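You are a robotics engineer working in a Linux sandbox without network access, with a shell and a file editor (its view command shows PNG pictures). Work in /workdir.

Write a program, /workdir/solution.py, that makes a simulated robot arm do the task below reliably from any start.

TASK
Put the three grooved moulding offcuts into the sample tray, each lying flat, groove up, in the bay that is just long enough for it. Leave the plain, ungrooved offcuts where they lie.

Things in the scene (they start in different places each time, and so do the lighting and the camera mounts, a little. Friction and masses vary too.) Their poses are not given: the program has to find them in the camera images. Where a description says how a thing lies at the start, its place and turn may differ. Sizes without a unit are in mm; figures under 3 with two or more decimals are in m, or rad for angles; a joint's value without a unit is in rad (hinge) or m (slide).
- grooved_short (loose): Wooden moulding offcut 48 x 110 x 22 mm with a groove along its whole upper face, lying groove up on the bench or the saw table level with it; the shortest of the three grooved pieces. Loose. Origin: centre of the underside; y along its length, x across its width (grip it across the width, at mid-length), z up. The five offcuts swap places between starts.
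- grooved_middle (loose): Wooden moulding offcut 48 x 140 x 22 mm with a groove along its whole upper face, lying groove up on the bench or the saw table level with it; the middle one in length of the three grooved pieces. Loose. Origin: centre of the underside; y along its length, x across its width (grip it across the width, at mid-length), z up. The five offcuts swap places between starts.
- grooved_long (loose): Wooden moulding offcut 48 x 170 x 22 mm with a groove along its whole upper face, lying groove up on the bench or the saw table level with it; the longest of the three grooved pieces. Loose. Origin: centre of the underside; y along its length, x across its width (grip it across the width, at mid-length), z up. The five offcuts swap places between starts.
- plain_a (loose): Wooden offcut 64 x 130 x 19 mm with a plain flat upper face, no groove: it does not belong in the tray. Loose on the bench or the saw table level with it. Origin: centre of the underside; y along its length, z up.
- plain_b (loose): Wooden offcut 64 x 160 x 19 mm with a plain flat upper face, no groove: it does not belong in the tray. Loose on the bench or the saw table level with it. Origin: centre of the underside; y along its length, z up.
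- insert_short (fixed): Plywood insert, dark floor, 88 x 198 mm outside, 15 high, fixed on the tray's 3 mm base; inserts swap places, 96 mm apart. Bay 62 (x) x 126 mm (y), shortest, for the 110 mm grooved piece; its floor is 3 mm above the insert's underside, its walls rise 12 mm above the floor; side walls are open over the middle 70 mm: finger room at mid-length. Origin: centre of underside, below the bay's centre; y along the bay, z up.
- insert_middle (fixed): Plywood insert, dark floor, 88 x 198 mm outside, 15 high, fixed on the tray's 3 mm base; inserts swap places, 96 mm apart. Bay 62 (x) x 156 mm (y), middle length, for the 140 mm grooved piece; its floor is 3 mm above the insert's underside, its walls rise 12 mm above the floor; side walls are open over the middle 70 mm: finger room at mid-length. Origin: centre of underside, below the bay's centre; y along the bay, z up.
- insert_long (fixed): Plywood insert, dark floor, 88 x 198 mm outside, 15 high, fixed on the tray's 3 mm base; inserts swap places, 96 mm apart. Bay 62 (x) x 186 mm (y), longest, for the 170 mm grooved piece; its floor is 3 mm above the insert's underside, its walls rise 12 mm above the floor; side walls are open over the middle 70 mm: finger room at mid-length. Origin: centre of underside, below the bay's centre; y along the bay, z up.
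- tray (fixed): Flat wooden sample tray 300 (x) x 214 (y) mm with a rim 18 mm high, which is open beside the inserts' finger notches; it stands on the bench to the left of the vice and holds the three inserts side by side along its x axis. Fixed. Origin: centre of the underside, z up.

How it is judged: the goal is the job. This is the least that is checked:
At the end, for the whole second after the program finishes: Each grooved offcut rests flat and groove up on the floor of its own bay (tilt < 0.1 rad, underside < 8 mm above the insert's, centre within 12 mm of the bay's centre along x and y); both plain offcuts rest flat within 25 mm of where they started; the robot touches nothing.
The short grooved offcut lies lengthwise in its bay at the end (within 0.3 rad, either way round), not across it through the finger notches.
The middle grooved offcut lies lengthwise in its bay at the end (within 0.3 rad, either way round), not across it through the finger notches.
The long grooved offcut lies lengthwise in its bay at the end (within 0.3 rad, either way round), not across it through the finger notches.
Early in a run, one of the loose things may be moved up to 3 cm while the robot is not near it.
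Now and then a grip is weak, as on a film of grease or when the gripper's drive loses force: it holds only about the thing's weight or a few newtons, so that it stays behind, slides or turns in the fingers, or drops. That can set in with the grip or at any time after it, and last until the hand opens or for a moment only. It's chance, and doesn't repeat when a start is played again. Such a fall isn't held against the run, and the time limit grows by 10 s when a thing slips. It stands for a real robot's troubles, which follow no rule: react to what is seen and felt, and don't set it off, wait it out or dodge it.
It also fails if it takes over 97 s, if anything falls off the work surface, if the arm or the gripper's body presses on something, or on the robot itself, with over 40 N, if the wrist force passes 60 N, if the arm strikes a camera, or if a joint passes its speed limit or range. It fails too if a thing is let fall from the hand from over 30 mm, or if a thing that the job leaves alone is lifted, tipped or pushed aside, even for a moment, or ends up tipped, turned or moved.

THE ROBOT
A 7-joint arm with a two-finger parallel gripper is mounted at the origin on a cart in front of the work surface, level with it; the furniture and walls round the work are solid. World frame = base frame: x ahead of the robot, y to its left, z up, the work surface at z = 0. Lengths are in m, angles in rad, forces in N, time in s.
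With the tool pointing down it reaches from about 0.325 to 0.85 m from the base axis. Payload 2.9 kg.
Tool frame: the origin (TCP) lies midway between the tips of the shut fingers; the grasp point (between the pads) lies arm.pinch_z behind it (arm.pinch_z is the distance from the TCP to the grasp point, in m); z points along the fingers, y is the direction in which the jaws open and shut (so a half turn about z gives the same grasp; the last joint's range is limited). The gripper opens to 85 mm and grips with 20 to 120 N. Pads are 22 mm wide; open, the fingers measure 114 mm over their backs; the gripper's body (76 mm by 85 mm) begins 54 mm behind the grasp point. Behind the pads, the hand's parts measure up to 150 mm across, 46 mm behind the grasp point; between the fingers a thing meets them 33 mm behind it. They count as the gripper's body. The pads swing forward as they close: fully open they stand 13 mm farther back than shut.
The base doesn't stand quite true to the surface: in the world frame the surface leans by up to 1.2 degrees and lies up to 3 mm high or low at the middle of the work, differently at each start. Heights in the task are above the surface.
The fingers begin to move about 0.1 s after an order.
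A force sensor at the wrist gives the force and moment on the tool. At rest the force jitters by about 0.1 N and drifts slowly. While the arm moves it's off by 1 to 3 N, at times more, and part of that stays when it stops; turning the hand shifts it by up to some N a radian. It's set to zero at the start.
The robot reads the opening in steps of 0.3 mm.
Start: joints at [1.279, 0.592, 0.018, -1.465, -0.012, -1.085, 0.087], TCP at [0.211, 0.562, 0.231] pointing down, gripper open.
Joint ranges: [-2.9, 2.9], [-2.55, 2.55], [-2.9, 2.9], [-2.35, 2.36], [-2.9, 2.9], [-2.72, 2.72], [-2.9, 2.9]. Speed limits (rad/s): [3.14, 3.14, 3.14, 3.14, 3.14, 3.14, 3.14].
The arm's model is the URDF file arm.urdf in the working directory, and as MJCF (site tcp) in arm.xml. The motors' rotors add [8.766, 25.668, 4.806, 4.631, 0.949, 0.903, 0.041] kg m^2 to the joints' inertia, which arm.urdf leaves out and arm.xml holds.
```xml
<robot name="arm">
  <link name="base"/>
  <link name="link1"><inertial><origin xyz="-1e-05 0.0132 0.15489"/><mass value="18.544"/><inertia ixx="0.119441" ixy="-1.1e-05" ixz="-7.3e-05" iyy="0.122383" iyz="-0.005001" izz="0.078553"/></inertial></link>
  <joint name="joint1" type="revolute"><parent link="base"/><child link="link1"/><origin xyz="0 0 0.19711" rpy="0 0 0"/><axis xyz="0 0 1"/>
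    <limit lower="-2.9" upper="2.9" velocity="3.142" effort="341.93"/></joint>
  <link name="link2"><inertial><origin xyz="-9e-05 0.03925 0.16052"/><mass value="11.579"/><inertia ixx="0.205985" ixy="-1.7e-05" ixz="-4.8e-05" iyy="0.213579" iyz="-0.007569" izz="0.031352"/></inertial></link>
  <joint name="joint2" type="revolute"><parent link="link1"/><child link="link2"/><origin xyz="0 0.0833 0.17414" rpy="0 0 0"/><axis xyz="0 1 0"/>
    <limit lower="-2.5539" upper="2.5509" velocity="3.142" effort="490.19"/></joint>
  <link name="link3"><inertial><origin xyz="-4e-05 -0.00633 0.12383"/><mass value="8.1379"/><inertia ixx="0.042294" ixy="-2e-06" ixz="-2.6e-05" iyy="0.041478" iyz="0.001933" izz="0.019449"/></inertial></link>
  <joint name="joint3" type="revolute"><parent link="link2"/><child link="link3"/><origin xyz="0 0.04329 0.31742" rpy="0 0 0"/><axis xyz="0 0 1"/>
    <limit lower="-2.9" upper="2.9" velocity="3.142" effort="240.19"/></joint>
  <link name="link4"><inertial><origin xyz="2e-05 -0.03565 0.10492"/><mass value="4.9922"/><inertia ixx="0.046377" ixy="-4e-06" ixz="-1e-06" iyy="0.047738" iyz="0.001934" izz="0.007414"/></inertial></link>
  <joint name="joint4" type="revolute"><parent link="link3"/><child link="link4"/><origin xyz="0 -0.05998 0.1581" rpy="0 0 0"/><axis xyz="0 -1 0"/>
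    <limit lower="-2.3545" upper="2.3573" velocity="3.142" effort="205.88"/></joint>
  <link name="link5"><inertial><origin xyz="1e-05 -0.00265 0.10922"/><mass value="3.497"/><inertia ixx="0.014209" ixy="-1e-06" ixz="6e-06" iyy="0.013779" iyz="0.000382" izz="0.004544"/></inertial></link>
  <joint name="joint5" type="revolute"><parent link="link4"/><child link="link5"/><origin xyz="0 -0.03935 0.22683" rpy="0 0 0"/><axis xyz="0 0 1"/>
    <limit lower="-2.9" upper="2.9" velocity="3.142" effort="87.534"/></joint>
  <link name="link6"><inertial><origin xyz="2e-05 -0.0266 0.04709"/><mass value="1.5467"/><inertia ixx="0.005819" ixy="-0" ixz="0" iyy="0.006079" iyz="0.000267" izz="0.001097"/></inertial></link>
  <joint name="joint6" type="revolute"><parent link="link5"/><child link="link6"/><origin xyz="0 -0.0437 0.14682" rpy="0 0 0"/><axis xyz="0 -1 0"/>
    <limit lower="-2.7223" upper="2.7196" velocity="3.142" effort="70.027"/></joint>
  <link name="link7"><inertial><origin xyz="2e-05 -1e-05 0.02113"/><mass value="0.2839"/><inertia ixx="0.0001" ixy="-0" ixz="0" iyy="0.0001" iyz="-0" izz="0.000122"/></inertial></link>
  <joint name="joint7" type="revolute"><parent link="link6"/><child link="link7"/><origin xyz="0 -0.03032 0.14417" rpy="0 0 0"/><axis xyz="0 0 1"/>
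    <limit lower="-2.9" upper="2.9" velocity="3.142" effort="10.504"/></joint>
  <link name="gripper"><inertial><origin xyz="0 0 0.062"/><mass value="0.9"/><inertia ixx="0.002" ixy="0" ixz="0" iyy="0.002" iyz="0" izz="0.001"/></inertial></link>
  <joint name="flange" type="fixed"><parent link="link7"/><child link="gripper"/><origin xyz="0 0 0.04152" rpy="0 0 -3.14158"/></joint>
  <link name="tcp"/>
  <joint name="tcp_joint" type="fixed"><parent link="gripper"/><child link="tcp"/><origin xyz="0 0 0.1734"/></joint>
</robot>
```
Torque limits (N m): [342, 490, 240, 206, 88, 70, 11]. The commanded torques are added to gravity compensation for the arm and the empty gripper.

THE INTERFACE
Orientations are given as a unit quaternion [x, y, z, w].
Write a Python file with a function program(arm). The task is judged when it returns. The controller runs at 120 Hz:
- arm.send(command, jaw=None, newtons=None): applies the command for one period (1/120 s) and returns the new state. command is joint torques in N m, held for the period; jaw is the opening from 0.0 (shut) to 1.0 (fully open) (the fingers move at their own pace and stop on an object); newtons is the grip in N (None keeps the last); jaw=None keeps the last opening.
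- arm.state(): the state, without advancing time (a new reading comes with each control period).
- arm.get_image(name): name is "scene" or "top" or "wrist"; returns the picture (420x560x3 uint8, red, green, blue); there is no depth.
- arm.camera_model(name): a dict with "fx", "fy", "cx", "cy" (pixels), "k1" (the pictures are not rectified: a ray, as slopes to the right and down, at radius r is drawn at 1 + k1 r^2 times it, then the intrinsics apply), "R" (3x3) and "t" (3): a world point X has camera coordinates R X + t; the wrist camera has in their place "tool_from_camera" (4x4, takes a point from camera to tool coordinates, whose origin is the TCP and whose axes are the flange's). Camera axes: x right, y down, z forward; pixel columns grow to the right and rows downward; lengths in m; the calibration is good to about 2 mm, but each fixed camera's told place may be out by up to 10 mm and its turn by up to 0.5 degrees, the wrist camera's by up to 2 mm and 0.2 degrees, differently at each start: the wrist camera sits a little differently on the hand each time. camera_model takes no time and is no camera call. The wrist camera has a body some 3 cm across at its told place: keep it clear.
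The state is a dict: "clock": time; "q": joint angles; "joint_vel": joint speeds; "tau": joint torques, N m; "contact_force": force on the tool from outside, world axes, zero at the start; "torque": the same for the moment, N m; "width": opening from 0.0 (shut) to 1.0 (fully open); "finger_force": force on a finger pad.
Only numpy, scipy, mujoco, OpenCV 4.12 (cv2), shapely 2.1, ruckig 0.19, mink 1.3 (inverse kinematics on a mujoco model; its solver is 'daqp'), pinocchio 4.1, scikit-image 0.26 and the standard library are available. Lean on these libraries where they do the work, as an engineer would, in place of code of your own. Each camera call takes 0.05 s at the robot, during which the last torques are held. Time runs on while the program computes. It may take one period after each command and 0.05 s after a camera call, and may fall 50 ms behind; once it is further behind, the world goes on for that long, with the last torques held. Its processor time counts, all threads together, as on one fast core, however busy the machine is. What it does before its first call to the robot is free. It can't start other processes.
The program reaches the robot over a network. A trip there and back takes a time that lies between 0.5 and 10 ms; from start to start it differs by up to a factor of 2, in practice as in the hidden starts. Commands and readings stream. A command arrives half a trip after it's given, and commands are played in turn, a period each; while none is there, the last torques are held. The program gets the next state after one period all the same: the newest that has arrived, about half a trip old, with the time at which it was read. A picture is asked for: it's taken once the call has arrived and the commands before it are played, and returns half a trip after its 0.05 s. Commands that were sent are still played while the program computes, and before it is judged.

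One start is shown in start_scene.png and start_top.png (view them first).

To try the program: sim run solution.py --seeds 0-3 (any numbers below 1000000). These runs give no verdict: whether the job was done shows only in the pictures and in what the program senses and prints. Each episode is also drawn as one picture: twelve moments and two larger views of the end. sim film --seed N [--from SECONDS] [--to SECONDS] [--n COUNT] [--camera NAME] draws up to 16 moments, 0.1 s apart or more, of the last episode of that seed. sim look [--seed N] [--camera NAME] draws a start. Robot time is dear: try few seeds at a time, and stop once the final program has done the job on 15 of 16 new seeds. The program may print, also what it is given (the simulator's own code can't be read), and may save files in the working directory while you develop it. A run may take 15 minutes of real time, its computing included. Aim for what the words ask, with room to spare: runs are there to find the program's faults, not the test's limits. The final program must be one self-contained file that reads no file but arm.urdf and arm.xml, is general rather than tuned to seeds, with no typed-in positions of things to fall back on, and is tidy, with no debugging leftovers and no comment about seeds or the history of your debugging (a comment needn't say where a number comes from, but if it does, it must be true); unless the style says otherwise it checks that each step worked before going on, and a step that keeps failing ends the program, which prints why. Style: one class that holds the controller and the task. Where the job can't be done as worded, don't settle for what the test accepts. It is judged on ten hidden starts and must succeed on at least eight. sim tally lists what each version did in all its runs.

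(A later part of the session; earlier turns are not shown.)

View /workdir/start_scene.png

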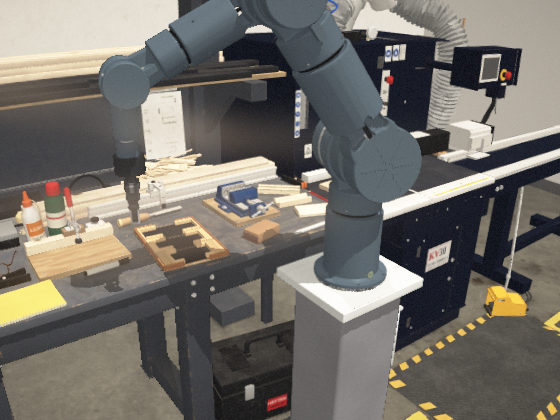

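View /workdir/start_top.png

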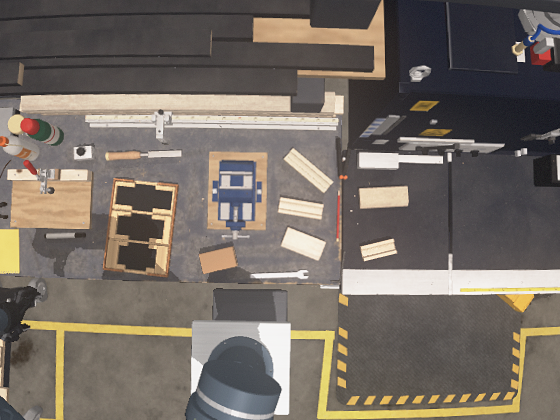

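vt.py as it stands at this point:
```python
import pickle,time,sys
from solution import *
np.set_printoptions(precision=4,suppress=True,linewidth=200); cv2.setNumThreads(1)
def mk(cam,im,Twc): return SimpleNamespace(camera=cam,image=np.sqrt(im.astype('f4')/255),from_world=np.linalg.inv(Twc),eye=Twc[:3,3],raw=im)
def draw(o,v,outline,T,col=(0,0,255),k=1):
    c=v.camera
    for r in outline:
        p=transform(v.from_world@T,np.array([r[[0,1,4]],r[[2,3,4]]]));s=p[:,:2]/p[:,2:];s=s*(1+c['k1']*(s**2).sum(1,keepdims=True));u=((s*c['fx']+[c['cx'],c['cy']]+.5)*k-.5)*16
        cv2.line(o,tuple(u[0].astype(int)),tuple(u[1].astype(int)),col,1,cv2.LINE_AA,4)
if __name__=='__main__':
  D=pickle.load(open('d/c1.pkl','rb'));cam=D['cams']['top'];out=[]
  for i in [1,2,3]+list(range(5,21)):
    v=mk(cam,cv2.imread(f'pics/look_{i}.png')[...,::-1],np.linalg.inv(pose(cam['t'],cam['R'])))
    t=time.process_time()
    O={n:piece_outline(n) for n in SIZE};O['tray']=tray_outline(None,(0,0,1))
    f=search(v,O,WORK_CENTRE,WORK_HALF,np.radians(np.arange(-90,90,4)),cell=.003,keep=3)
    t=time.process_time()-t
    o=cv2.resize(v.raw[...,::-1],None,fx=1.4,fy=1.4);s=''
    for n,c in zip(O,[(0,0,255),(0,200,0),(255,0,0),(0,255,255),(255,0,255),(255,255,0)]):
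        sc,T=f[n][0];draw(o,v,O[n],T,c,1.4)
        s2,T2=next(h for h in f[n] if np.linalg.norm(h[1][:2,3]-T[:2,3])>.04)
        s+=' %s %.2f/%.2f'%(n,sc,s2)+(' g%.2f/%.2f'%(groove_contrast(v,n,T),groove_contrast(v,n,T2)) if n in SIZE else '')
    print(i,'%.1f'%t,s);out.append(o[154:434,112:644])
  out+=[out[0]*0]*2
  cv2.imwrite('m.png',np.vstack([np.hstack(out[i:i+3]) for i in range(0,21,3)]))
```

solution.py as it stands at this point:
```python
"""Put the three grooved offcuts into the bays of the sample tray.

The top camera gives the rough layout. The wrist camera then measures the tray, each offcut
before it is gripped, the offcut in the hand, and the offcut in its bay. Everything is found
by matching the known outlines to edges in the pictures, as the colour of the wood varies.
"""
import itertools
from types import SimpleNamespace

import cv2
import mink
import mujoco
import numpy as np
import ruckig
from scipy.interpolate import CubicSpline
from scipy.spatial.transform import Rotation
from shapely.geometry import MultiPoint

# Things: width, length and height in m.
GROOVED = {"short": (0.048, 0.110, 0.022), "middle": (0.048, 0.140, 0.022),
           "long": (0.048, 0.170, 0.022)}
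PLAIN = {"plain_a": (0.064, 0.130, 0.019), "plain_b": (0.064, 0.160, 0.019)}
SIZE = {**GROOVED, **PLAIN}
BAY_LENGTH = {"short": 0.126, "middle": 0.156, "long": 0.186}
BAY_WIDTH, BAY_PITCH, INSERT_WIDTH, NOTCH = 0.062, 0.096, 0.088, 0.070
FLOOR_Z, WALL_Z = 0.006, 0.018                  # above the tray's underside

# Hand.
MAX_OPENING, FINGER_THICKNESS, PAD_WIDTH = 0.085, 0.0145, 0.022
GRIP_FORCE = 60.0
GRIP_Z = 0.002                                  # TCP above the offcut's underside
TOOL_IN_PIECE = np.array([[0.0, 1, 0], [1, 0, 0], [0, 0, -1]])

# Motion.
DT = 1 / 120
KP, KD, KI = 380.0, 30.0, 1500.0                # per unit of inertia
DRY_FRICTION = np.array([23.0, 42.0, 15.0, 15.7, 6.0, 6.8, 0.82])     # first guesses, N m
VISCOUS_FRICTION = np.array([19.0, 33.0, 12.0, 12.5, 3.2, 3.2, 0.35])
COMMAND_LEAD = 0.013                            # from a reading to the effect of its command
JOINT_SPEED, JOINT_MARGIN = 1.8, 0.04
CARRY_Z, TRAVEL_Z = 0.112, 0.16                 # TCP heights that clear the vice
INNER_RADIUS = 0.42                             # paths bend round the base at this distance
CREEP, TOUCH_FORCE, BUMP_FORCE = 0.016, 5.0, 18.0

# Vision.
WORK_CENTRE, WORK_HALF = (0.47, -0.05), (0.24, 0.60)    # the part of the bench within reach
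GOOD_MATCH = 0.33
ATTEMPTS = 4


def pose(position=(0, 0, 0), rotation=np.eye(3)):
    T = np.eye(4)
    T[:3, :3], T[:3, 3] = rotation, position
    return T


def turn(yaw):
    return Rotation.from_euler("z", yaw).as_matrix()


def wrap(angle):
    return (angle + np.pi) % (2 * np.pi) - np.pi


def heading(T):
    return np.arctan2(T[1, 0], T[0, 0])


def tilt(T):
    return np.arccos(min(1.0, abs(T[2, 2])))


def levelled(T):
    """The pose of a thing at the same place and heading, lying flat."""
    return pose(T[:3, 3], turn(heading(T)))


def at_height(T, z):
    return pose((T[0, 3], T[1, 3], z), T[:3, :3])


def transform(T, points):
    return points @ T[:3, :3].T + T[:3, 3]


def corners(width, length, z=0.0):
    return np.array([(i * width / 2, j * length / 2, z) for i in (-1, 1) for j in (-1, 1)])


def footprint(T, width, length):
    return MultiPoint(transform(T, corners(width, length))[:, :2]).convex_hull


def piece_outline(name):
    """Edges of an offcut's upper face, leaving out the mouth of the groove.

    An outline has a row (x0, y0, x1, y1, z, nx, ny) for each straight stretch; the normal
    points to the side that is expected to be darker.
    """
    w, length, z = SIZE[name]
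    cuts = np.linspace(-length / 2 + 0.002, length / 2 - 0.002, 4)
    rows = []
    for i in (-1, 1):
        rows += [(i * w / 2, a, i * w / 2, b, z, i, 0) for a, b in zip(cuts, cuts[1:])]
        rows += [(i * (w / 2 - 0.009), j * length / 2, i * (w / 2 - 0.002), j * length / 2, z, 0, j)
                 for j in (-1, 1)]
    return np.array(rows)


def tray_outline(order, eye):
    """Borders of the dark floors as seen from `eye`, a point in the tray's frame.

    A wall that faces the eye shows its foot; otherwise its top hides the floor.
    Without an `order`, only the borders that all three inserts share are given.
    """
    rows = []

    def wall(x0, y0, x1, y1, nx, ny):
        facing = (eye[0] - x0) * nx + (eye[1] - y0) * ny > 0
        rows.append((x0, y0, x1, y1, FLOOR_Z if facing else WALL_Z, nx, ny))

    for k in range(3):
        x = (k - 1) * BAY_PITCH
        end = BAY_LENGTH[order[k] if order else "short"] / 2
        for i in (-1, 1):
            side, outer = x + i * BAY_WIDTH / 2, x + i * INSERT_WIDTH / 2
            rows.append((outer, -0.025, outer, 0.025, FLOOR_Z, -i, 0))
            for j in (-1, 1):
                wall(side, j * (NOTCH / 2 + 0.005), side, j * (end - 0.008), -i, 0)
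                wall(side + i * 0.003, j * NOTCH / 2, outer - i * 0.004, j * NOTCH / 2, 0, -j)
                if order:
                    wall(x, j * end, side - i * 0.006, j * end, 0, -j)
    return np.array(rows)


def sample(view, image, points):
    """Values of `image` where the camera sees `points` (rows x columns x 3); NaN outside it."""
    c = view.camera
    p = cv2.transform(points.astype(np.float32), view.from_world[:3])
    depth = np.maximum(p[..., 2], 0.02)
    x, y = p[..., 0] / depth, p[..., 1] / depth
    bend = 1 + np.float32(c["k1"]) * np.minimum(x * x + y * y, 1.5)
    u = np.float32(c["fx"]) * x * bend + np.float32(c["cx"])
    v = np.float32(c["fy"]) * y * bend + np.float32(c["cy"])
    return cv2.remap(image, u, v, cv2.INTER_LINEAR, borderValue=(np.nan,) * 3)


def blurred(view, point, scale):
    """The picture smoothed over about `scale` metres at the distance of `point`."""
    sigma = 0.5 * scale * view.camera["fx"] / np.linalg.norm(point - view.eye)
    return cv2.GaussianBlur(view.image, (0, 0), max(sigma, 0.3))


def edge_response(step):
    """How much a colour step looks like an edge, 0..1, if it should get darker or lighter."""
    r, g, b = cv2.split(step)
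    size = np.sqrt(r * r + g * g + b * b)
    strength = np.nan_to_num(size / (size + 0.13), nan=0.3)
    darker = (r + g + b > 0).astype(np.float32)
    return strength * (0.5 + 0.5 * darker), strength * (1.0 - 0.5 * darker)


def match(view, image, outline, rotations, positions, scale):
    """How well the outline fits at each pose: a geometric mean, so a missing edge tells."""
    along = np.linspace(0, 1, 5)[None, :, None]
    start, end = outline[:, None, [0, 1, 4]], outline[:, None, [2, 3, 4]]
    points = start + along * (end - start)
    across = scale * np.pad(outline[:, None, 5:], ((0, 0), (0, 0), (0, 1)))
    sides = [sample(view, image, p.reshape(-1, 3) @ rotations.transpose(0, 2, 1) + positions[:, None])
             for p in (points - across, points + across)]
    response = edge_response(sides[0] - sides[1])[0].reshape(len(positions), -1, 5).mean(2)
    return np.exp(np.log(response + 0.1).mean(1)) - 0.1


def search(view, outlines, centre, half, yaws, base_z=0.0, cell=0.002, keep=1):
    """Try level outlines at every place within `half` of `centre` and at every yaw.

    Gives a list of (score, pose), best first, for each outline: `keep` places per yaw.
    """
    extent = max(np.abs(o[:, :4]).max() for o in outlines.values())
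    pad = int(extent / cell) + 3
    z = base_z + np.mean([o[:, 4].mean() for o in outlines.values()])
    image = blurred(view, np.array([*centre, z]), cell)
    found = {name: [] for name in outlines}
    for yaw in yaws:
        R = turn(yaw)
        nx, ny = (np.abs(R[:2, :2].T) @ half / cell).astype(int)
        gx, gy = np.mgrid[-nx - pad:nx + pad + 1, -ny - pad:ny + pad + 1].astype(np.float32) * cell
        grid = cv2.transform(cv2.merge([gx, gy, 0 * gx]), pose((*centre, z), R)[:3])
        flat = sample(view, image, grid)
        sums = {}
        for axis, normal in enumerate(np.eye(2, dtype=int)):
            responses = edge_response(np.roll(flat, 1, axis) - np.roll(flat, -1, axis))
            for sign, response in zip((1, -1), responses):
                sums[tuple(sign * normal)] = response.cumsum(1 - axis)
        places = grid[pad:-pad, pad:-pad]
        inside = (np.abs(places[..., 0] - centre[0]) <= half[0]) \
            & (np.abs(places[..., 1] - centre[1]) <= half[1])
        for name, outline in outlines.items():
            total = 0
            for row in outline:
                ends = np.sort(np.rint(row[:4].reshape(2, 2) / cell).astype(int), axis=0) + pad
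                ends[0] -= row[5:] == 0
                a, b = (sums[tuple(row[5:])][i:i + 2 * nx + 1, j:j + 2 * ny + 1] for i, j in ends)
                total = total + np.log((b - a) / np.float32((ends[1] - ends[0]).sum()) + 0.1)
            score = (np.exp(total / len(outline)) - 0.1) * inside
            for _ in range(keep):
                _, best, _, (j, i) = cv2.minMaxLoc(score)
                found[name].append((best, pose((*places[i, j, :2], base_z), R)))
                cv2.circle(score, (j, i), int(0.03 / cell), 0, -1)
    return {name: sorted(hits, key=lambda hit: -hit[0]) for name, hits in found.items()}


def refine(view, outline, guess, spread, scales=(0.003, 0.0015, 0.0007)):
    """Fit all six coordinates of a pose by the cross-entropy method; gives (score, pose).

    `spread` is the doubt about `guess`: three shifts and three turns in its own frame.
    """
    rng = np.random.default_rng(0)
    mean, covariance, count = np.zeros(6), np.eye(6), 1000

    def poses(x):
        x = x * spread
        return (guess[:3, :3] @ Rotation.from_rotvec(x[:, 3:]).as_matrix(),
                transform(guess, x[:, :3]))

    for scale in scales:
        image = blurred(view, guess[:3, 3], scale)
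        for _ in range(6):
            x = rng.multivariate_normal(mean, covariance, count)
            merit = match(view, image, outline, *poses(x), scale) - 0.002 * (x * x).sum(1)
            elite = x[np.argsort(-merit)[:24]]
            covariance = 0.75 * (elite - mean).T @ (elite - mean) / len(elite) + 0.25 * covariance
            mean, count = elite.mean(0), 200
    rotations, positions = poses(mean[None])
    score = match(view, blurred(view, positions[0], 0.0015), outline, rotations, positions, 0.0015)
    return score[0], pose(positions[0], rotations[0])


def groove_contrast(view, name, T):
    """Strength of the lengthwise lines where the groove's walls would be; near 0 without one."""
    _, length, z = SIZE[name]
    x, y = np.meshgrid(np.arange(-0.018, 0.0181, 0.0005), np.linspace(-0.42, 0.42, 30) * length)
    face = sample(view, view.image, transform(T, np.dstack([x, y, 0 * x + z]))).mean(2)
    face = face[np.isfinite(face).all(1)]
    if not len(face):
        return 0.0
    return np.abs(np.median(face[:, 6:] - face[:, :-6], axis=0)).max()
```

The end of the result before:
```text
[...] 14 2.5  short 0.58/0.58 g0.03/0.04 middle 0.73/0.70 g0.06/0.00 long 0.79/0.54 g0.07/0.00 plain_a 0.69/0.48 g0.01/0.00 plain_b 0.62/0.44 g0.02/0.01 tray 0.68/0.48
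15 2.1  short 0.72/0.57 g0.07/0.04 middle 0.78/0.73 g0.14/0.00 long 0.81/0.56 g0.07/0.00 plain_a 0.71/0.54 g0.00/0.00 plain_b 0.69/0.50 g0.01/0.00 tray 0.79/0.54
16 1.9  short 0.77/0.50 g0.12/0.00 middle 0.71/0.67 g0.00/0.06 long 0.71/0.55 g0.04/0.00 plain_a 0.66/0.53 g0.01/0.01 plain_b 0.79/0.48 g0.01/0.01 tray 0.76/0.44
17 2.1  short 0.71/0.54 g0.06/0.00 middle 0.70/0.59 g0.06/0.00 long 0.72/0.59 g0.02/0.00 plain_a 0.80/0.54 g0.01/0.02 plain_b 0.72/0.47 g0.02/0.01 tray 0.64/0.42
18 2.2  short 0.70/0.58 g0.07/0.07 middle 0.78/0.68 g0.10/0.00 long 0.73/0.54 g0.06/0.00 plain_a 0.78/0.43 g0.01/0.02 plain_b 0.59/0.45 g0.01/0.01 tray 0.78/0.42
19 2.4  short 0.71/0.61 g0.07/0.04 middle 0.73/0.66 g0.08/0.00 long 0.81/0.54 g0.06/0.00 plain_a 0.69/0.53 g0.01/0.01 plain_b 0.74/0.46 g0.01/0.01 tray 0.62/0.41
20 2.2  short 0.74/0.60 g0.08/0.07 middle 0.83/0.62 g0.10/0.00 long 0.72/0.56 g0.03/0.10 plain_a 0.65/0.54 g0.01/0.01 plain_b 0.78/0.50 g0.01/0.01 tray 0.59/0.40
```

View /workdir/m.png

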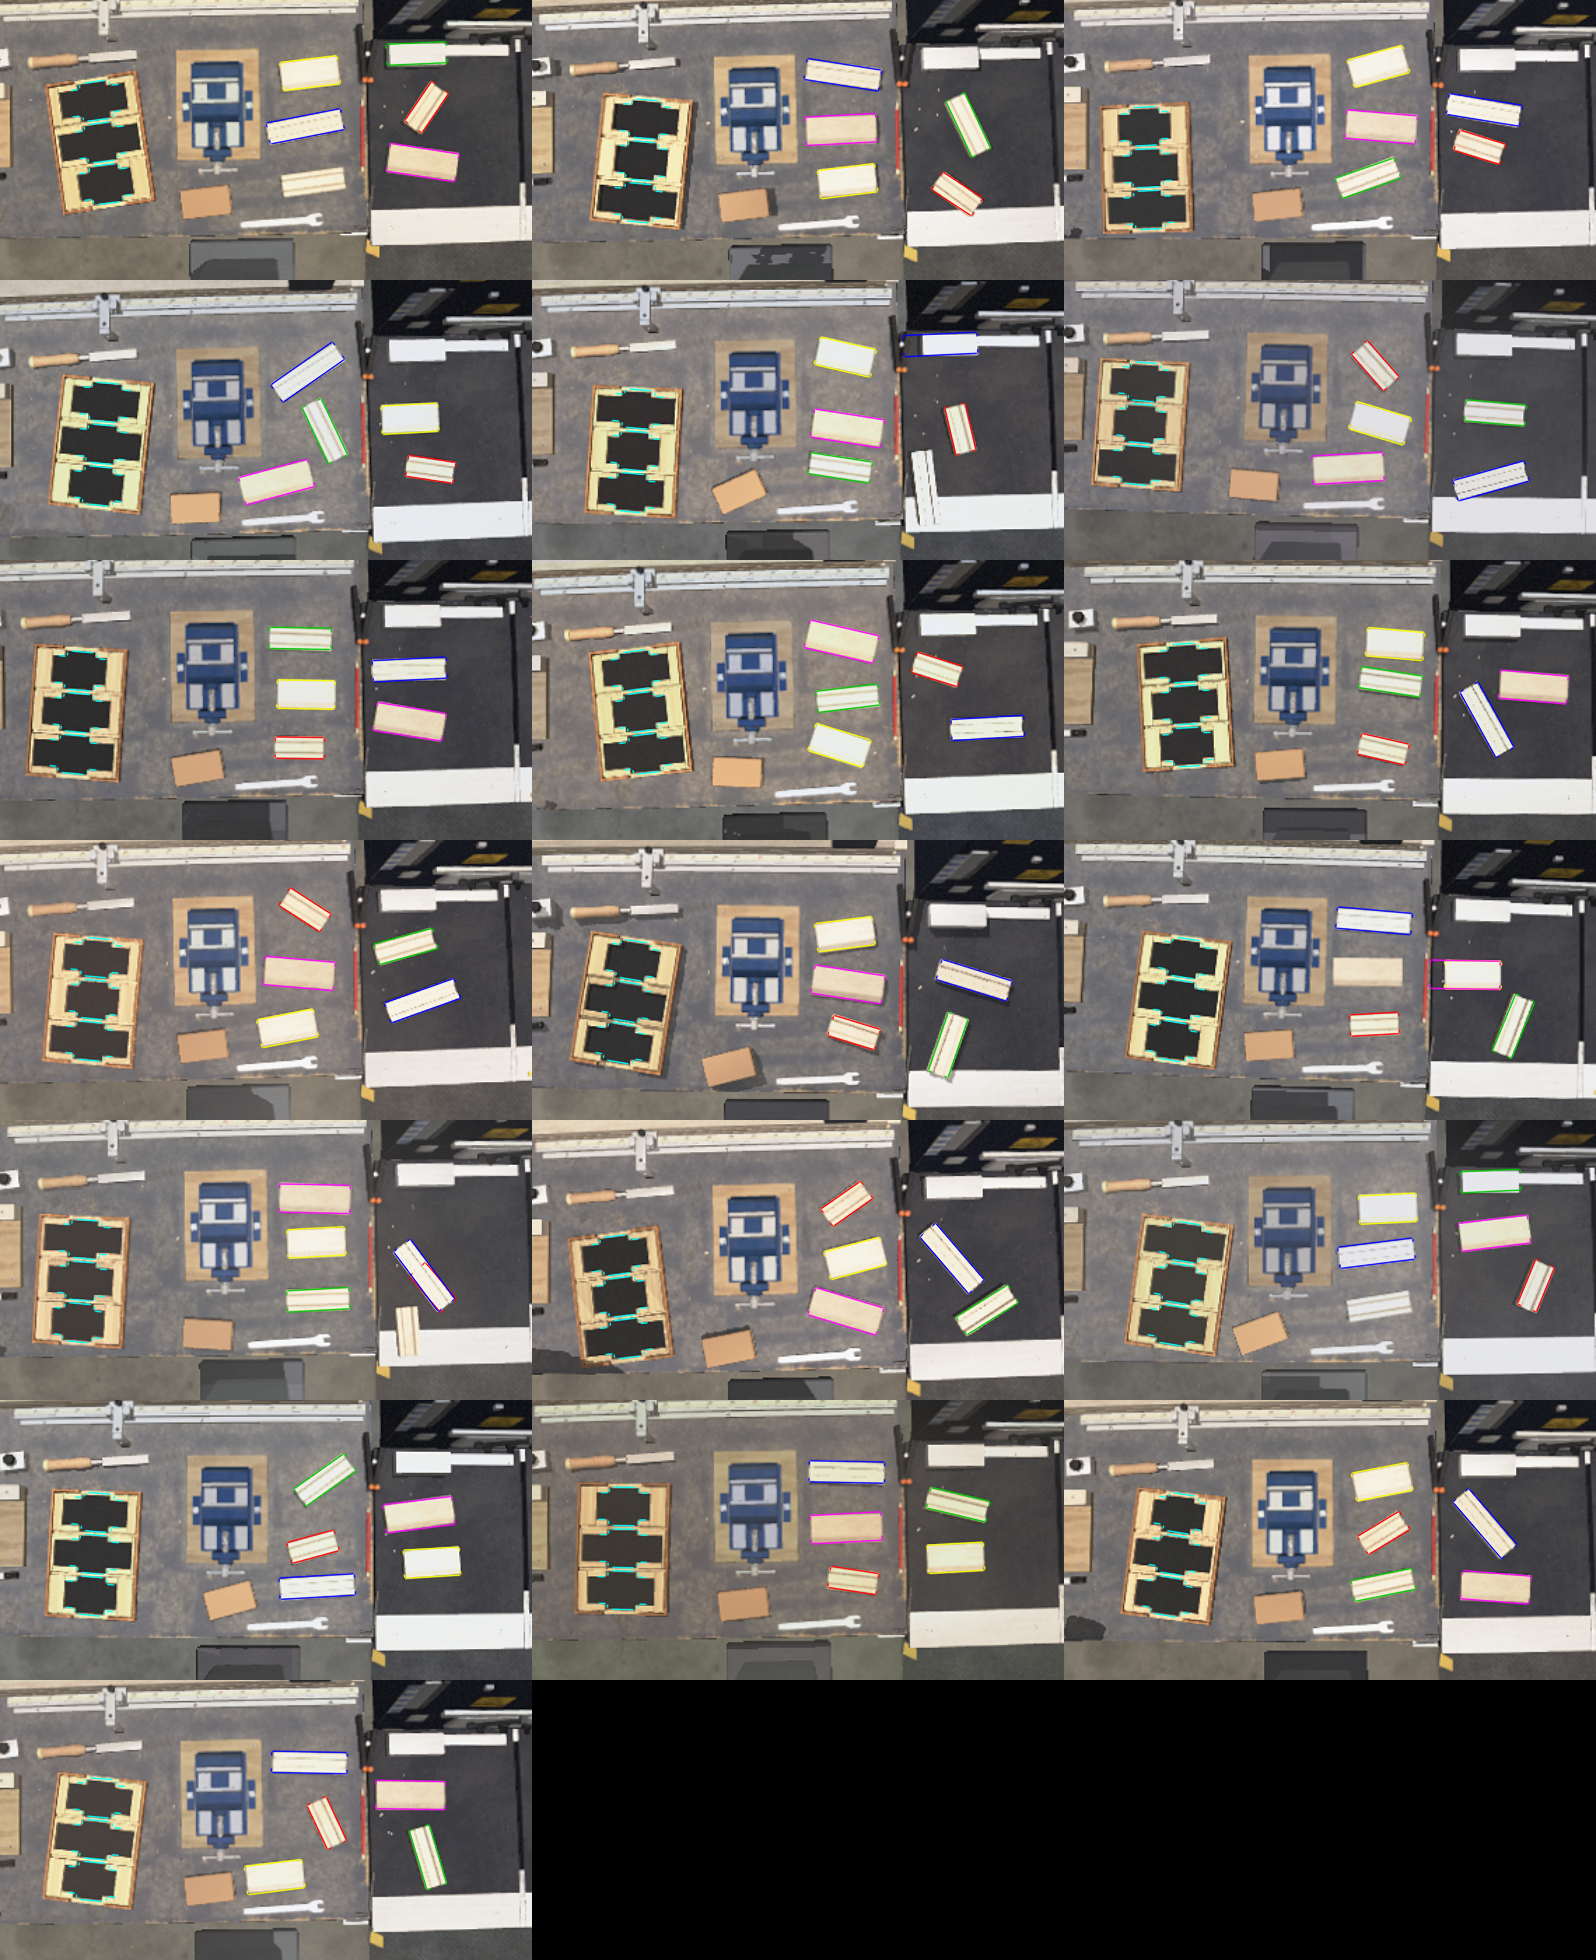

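```bash
cd /workdir; python3 - <<'E'
s=open('solution.py').read()
s=s[:s.index('def groove_contrast')]+'''def face(view, name, T):
    """Brightness of an offcut's upper face, rows along its length, without the rim."""
    _, length, z = SIZE[name]
    x, y = np.meshgrid(np.linspace(-0.018, 0.018, 73), np.linspace(-0.45, 0.45, 40) * length)
    values = sample(view, view.image, transform(T, np.dstack([x, y, 0 * x + z]))).mean(2)
    values = values[np.isfinite(values).all(1)]
    return values if len(values) else np.zeros((1, x.shape[1]))


def groove_contrast(values):
    """Strength of the lengthwise lines on a face; near 0 if it has no groove."""
    steps = values[:, 6:] - values[:, :-6]
    return np.abs(np.percentile(steps, (30, 50, 70), axis=0).mean(0)).max()


def rank(view, name, hits):
    """Re-score outline matches by their faces: pale all along, and grooved if they should be."""
    ranked = []
    for score, T in hits:
        values = face(view, name, T)
        score -= max(0.0, 0.8 - np.percentile(values.mean(1), 5))
        if name in GROOVED:
            score -= 0.3 * max(0.0, 1 - groove_contrast(values) / 0.025)
        ranked.append((score, name, T))
    return sorted(ranked, key=lambda hit: -hit[0])


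def assign(candidates, taken):
    """Give each name its best candidate (score, name, pose) that overlaps nothing else."""
    poses, taken = {}, list(taken)
    for score, name, T in sorted(candidates, key=lambda hit: -hit[0]):
        if name not in poses and score > 0.25:
            area = footprint(T, *SIZE[name][:2])
            if all(area.intersection(other).area < 0.25 * area.area for other in taken):
                poses[name] = T
                taken.append(area)
    return poses
'''
open('solution.py','w').write(s)
E
cat > vt2.py <<'E'
from vt import *
D=pickle.load(open('d/c1.pkl','rb'));cam=D['cams']['top'];out=[]
for i in [1,2,3]+list(range(5,21)):
    v=mk(cam,cv2.imread(f'pics/look_{i}.png')[...,::-1],np.linalg.inv(pose(cam['t'],cam['R'])))
    O={n:piece_outline(n) for n in SIZE};O['tray']=tray_outline(None,(0,0,1))
    f=search(v,O,WORK_CENTRE,WORK_HALF,np.radians(np.arange(-90,90,4)),cell=.003,keep=6)
    t=time.process_time()
    C=[c for n in SIZE for c in rank(v,n,f[n][:60])];tk=[footprint(f['tray'][0][1],.3,.214)]
    P=assign(C,tk)
    t=time.process_time()-t
    o=cv2.resize(v.raw[...,::-1],None,fx=1.4,fy=1.4);s=''
    tk+=[footprint(P[n],*SIZE[n][:2]) for n in P]
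    for n,c in zip(SIZE,[(0,0,255),(0,200,0),(255,0,0),(0,255,255),(255,0,255),(255,255,0)]):
        if n not in P: s+=' MISSING';continue
        draw(o,v,O[n],P[n],c,1.4)
        s+=' %s %.2f/%.2f g%.3f'%(n,next(c[0] for c in C if c[2] is P[n]),max([0]+[c[0] for c in C if c[1]==n and assign([c],tk)]),groove_contrast(face(v,n,P[n])))
    print(i,'%.1f'%t,s,'gap %.3f'%min(tk[1+list(P).index(n)].intersection(footprint(P[n],.06,.03)).distance(tk[1+list(P).index(m)]) for n in GROOVED for m in P if m!=n));out.append(o[154:434,112:644])
out+=[out[0]*0]*2
cv2.imwrite('m.png',np.vstack([np.hstack(out[i:i+3]) for i in range(0,21,3)]))
E
python3 vt2.py
cat > vt3.py <<'E'
from vt import *
D=pickle.load(open('d/c1.pkl','rb'));cam=D['cams']['wrist'];out=[]
V=[mk(cam,im,T@cam['tool_from_camera']) for n,T,im in D['shots']]
def rep(k,n,sc,T,O,t):
    print(k,n,'%.2f'%sc,T[:3,3],Rotation.from_matrix(T[:3,:3]).as_euler('xyz',True).round(1),'t%.2f'%(time.process_time()-t),groove_contrast(face(V[k],n,T)) if n in SIZE else '')
    o=V[k].raw[...,::-1].copy();draw(o,V[k],O,T);out.append(o)
for k in(0,1):
    t=time.process_time();v=V[k];T=pose((.48,.3,0),turn(.15))
    eye=transform(np.linalg.inv(T),v.eye)
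    f=search(v,{o:tray_outline(o,eye) for o in itertools.permutations(GROOVED)},T[:2,3],(.025,.025),.15+np.radians(np.arange(-4,4.1,2)))
    print({o:round(f[o][0][0],2) for o in f});o=max(f,key=lambda o:f[o][0][0]);O=tray_outline(o,eye)
    rep(k,'tray',*refine(v,O,f[o][0][1],[.004,.004,.008,.015,.015,.02]),O,t)
for k,n,p,y in[(5,'middle',(.39,-.18),.1),(7,'middle',(.39,-.18),.1),(8,'middle',(.39,-.18),.1),(9,'middle',(.39,-.18),.1),(5,'long',(.51,-.16),.2),(7,'long',(.51,-.16),.2),(6,'short',(.55,-.44),.9),(5,'plain_a',(.63,-.17),.1)]:
    t=time.process_time();v=V[k];O=piece_outline(n)
    f=search(v,{n:O},p,(.05,.05),y+np.radians(np.arange(-24,24.1,3)))[n]
    rep(k,n,*refine(v,O,f[0][1],[.003,.003,.007,.015,.015,.02]),O,t)
for k in(10,11):
    t=time.process_time();v=V[k];O=piece_outline('middle');O=O[O[:,3]>0]
    G=D['shots'][k][1]@np.linalg.inv(pose((0,0,.002),TOOL_IN_PIECE))
    sc,T=refine(v,O,G,[.002,.008,.006,.1,.01,.01]);rep(k,'middle',sc,T,O,t);print((np.linalg.inv(G)@T)[:3,3])
cv2.imwrite('m2.png',np.vstack([np.hstack(out[i:i+3]) for i in range(0,12,3)]))
E
python3 vt3.py
```

View /workdir/m.png

View /workdir/m2.png

```text
1 0.2  short 0.80/0.37 g0.088 middle 0.71/0.47 g0.058 long 0.74/0.00 g0.030 plain_a 0.71/0.50 g0.009 plain_b 0.79/0.29 g0.022 gap 0.061
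2 0.2  short 0.71/0.43 g0.066 middle 0.80/0.46 g0.055 long 0.71/0.35 g0.031 plain_a 0.68/0.40 g0.015 plain_b 0.60/0.00 g0.011 gap 0.063
3 0.2  short 0.80/0.38 g0.060 middle 0.71/0.43 g0.058 long 0.81/0.32 g0.032 plain_a 0.70/0.49 g0.010 plain_b 0.61/0.00 g0.018 gap 0.034
5 0.2  short 0.82/0.31 g0.105 middle 0.70/0.45 g0.057 long 0.67/0.00 g0.024 plain_a 0.81/0.43 g0.006 plain_b 0.67/0.31 g0.010 gap 0.042
6 0.2  short 0.81/0.41 g0.095 middle 0.72/0.42 g0.071 long 0.50/0.41 g0.125 plain_a 0.61/0.37 g0.006 plain_b 0.60/0.32 g0.014 gap 0.034
7 0.2  short 0.72/0.43 g0.082 middle 0.80/0.40 g0.072 long 0.75/0.33 g0.083 plain_a 0.66/0.40 g0.007 plain_b 0.58/0.00 g0.010 gap 0.061
8 0.2  short 0.73/0.31 g0.100 middle 0.71/0.39 g0.068 long 0.80/0.44 g0.036 plain_a 0.71/0.50 g0.009 plain_b 0.78/0.36 g0.019 gap 0.059
9 0.2  short 0.80/0.31 g0.058 middle 0.70/0.44 g0.046 long 0.82/0.37 g0.038 plain_a 0.67/0.42 g0.004 plain_b 0.61/0.30 g0.012 gap 0.047
10 0.2  short 0.74/0.36 g0.091 middle 0.73/0.41 g0.090 long 0.82/0.44 g0.098 plain_a 0.66/0.46 g0.015 plain_b 0.78/0.28 g0.026 gap 0.027
11 0.1  short 0.72/0.41 g0.069 middle 0.80/0.44 g0.053 long 0.83/0.38 g0.052 plain_a 0.66/0.40 g0.011 plain_b 0.54/0.00 g0.012 gap 0.079
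12 0.1  short 0.73/0.37 g0.111 middle 0.72/0.49 g0.117 long 0.79/0.36 g0.095 plain_a 0.71/0.52 g0.022 plain_b 0.68/0.28 g0.035 gap 0.047
13 0.2  short 0.73/0.29 g0.077 middle 0.81/0.43 g0.105 long 0.72/0.35 g0.030 plain_a 0.82/0.42 g0.011 plain_b 0.56/0.29 g0.019 gap 0.058
14 0.2  short 0.47/0.38 g0.088 middle 0.73/0.43 g0.056 long 0.79/0.42 g0.067 plain_a 0.69/0.48 g0.006 plain_b 0.62/0.00 g0.016 gap 0.045
15 0.2  short 0.72/0.37 g0.070 middle 0.78/0.47 g0.144 long 0.81/0.41 g0.070 plain_a 0.71/0.54 g0.004 plain_b 0.69/0.36 g0.009 gap 0.030
16 0.2  short 0.77/0.29 g0.116 middle 0.67/0.44 g0.054 long 0.71/0.40 g0.034 plain_a 0.66/0.37 g0.007 plain_b 0.79/0.33 g0.012 gap 0.042
17 0.2  short 0.71/0.29 g0.064 middle 0.70/0.39 g0.059 long 0.72/0.39 g0.026 plain_a 0.80/0.40 g0.008 plain_b 0.72/0.26 g0.018 gap 0.038
18 0.2  short 0.70/0.33 g0.070 middle 0.78/0.42 g0.101 long 0.73/0.26 g0.060 plain_a 0.78/0.41 g0.015 plain_b 0.59/0.00 g0.013 gap 0.060
19 0.1  short 0.71/0.34 g0.065 middle 0.73/0.41 g0.076 long 0.81/0.00 g0.070 plain_a 0.69/0.48 g0.007 plain_b 0.74/0.00 g0.008 gap 0.049
20 0.2  short 0.74/0.33 g0.081 middle 0.83/0.42 g0.105 long 0.72/0.33 g0.034 plain_a 0.65/0.46 g0.011 plain_b 0.78/0.00 g0.012 gap 0.056
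{('short', 'middle', 'long'): 0.49, ('short', 'long', 'middle'): 0.73, ('middle', 'short', 'long'): 0.39, ('middle', 'long', 'short'): 0.49, ('long', 'short', 'middle'): 0.47, ('long', 'middle', 'short'): 0.38}
0 tray 0.74 [ 0.4906  0.29   -0.001 ] [0.  0.6 7.9] t0.17 
{('short', 'middle', 'long'): 0.44, ('short', 'long', 'middle'): 0.6, ('middle', 'short', 'long'): 0.37, ('middle', 'long', 'short'): 0.43, ('long', 'short', 'middle'): 0.41, ('long', 'middle', 'short'): 0.35}
1 tray 0.70 [ 0.4908  0.2902 -0.0008] [-0.2  0.8  7.9] t0.14 
5 middle 0.73 [ 0.3933 -0.1929  0.0046] [0.5 0.1 6.9] t0.11 0.14482654929161073
7 middle 0.73 [ 0.3927 -0.1929  0.0045] [-0.2 -0.   6.8] t0.09 0.18037382364273072
8 middle 0.74 [ 0.3927 -0.1936  0.0032] [-0.3  0.4  6.8] t0.10 0.1797530432542165
9 middle 0.45 [ 0.3928 -0.1936  0.0026] [0.3 0.6 6.8] t0.10 0.14190619786580402
5 long 0.71 [ 0.5172 -0.1768 -0.0012] [-0.3 -0.  11. ] t0.10 0.09356694221496582
7 long 0.75 [ 0.5176 -0.1771 -0.0019] [-0.2  0.8 10.7] t0.09 0.26745182275772095
6 short 0.80 [ 0.5476 -0.4724  0.0054] [-0.2  0.1 54.5] t0.10 0.17429656187693277
5 plain_a 0.72 [ 0.6377 -0.1893 -0.0017] [ 0.8 -3.   6.5] t0.09 0.046335824330647785
10 middle 0.75 [ 0.3849 -0.1921 -0.0012] [7.  0.1 7.4] t0.05 0.11190573374430339
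[-0.0032 -0.01   -0.0073]
11 middle 0.71 [ 0.3831 -0.1932  0.0504] [6.5 0.5 7.4] t0.05 0.11253690719604492
[-0.0033 -0.0104 -0.0078]
```

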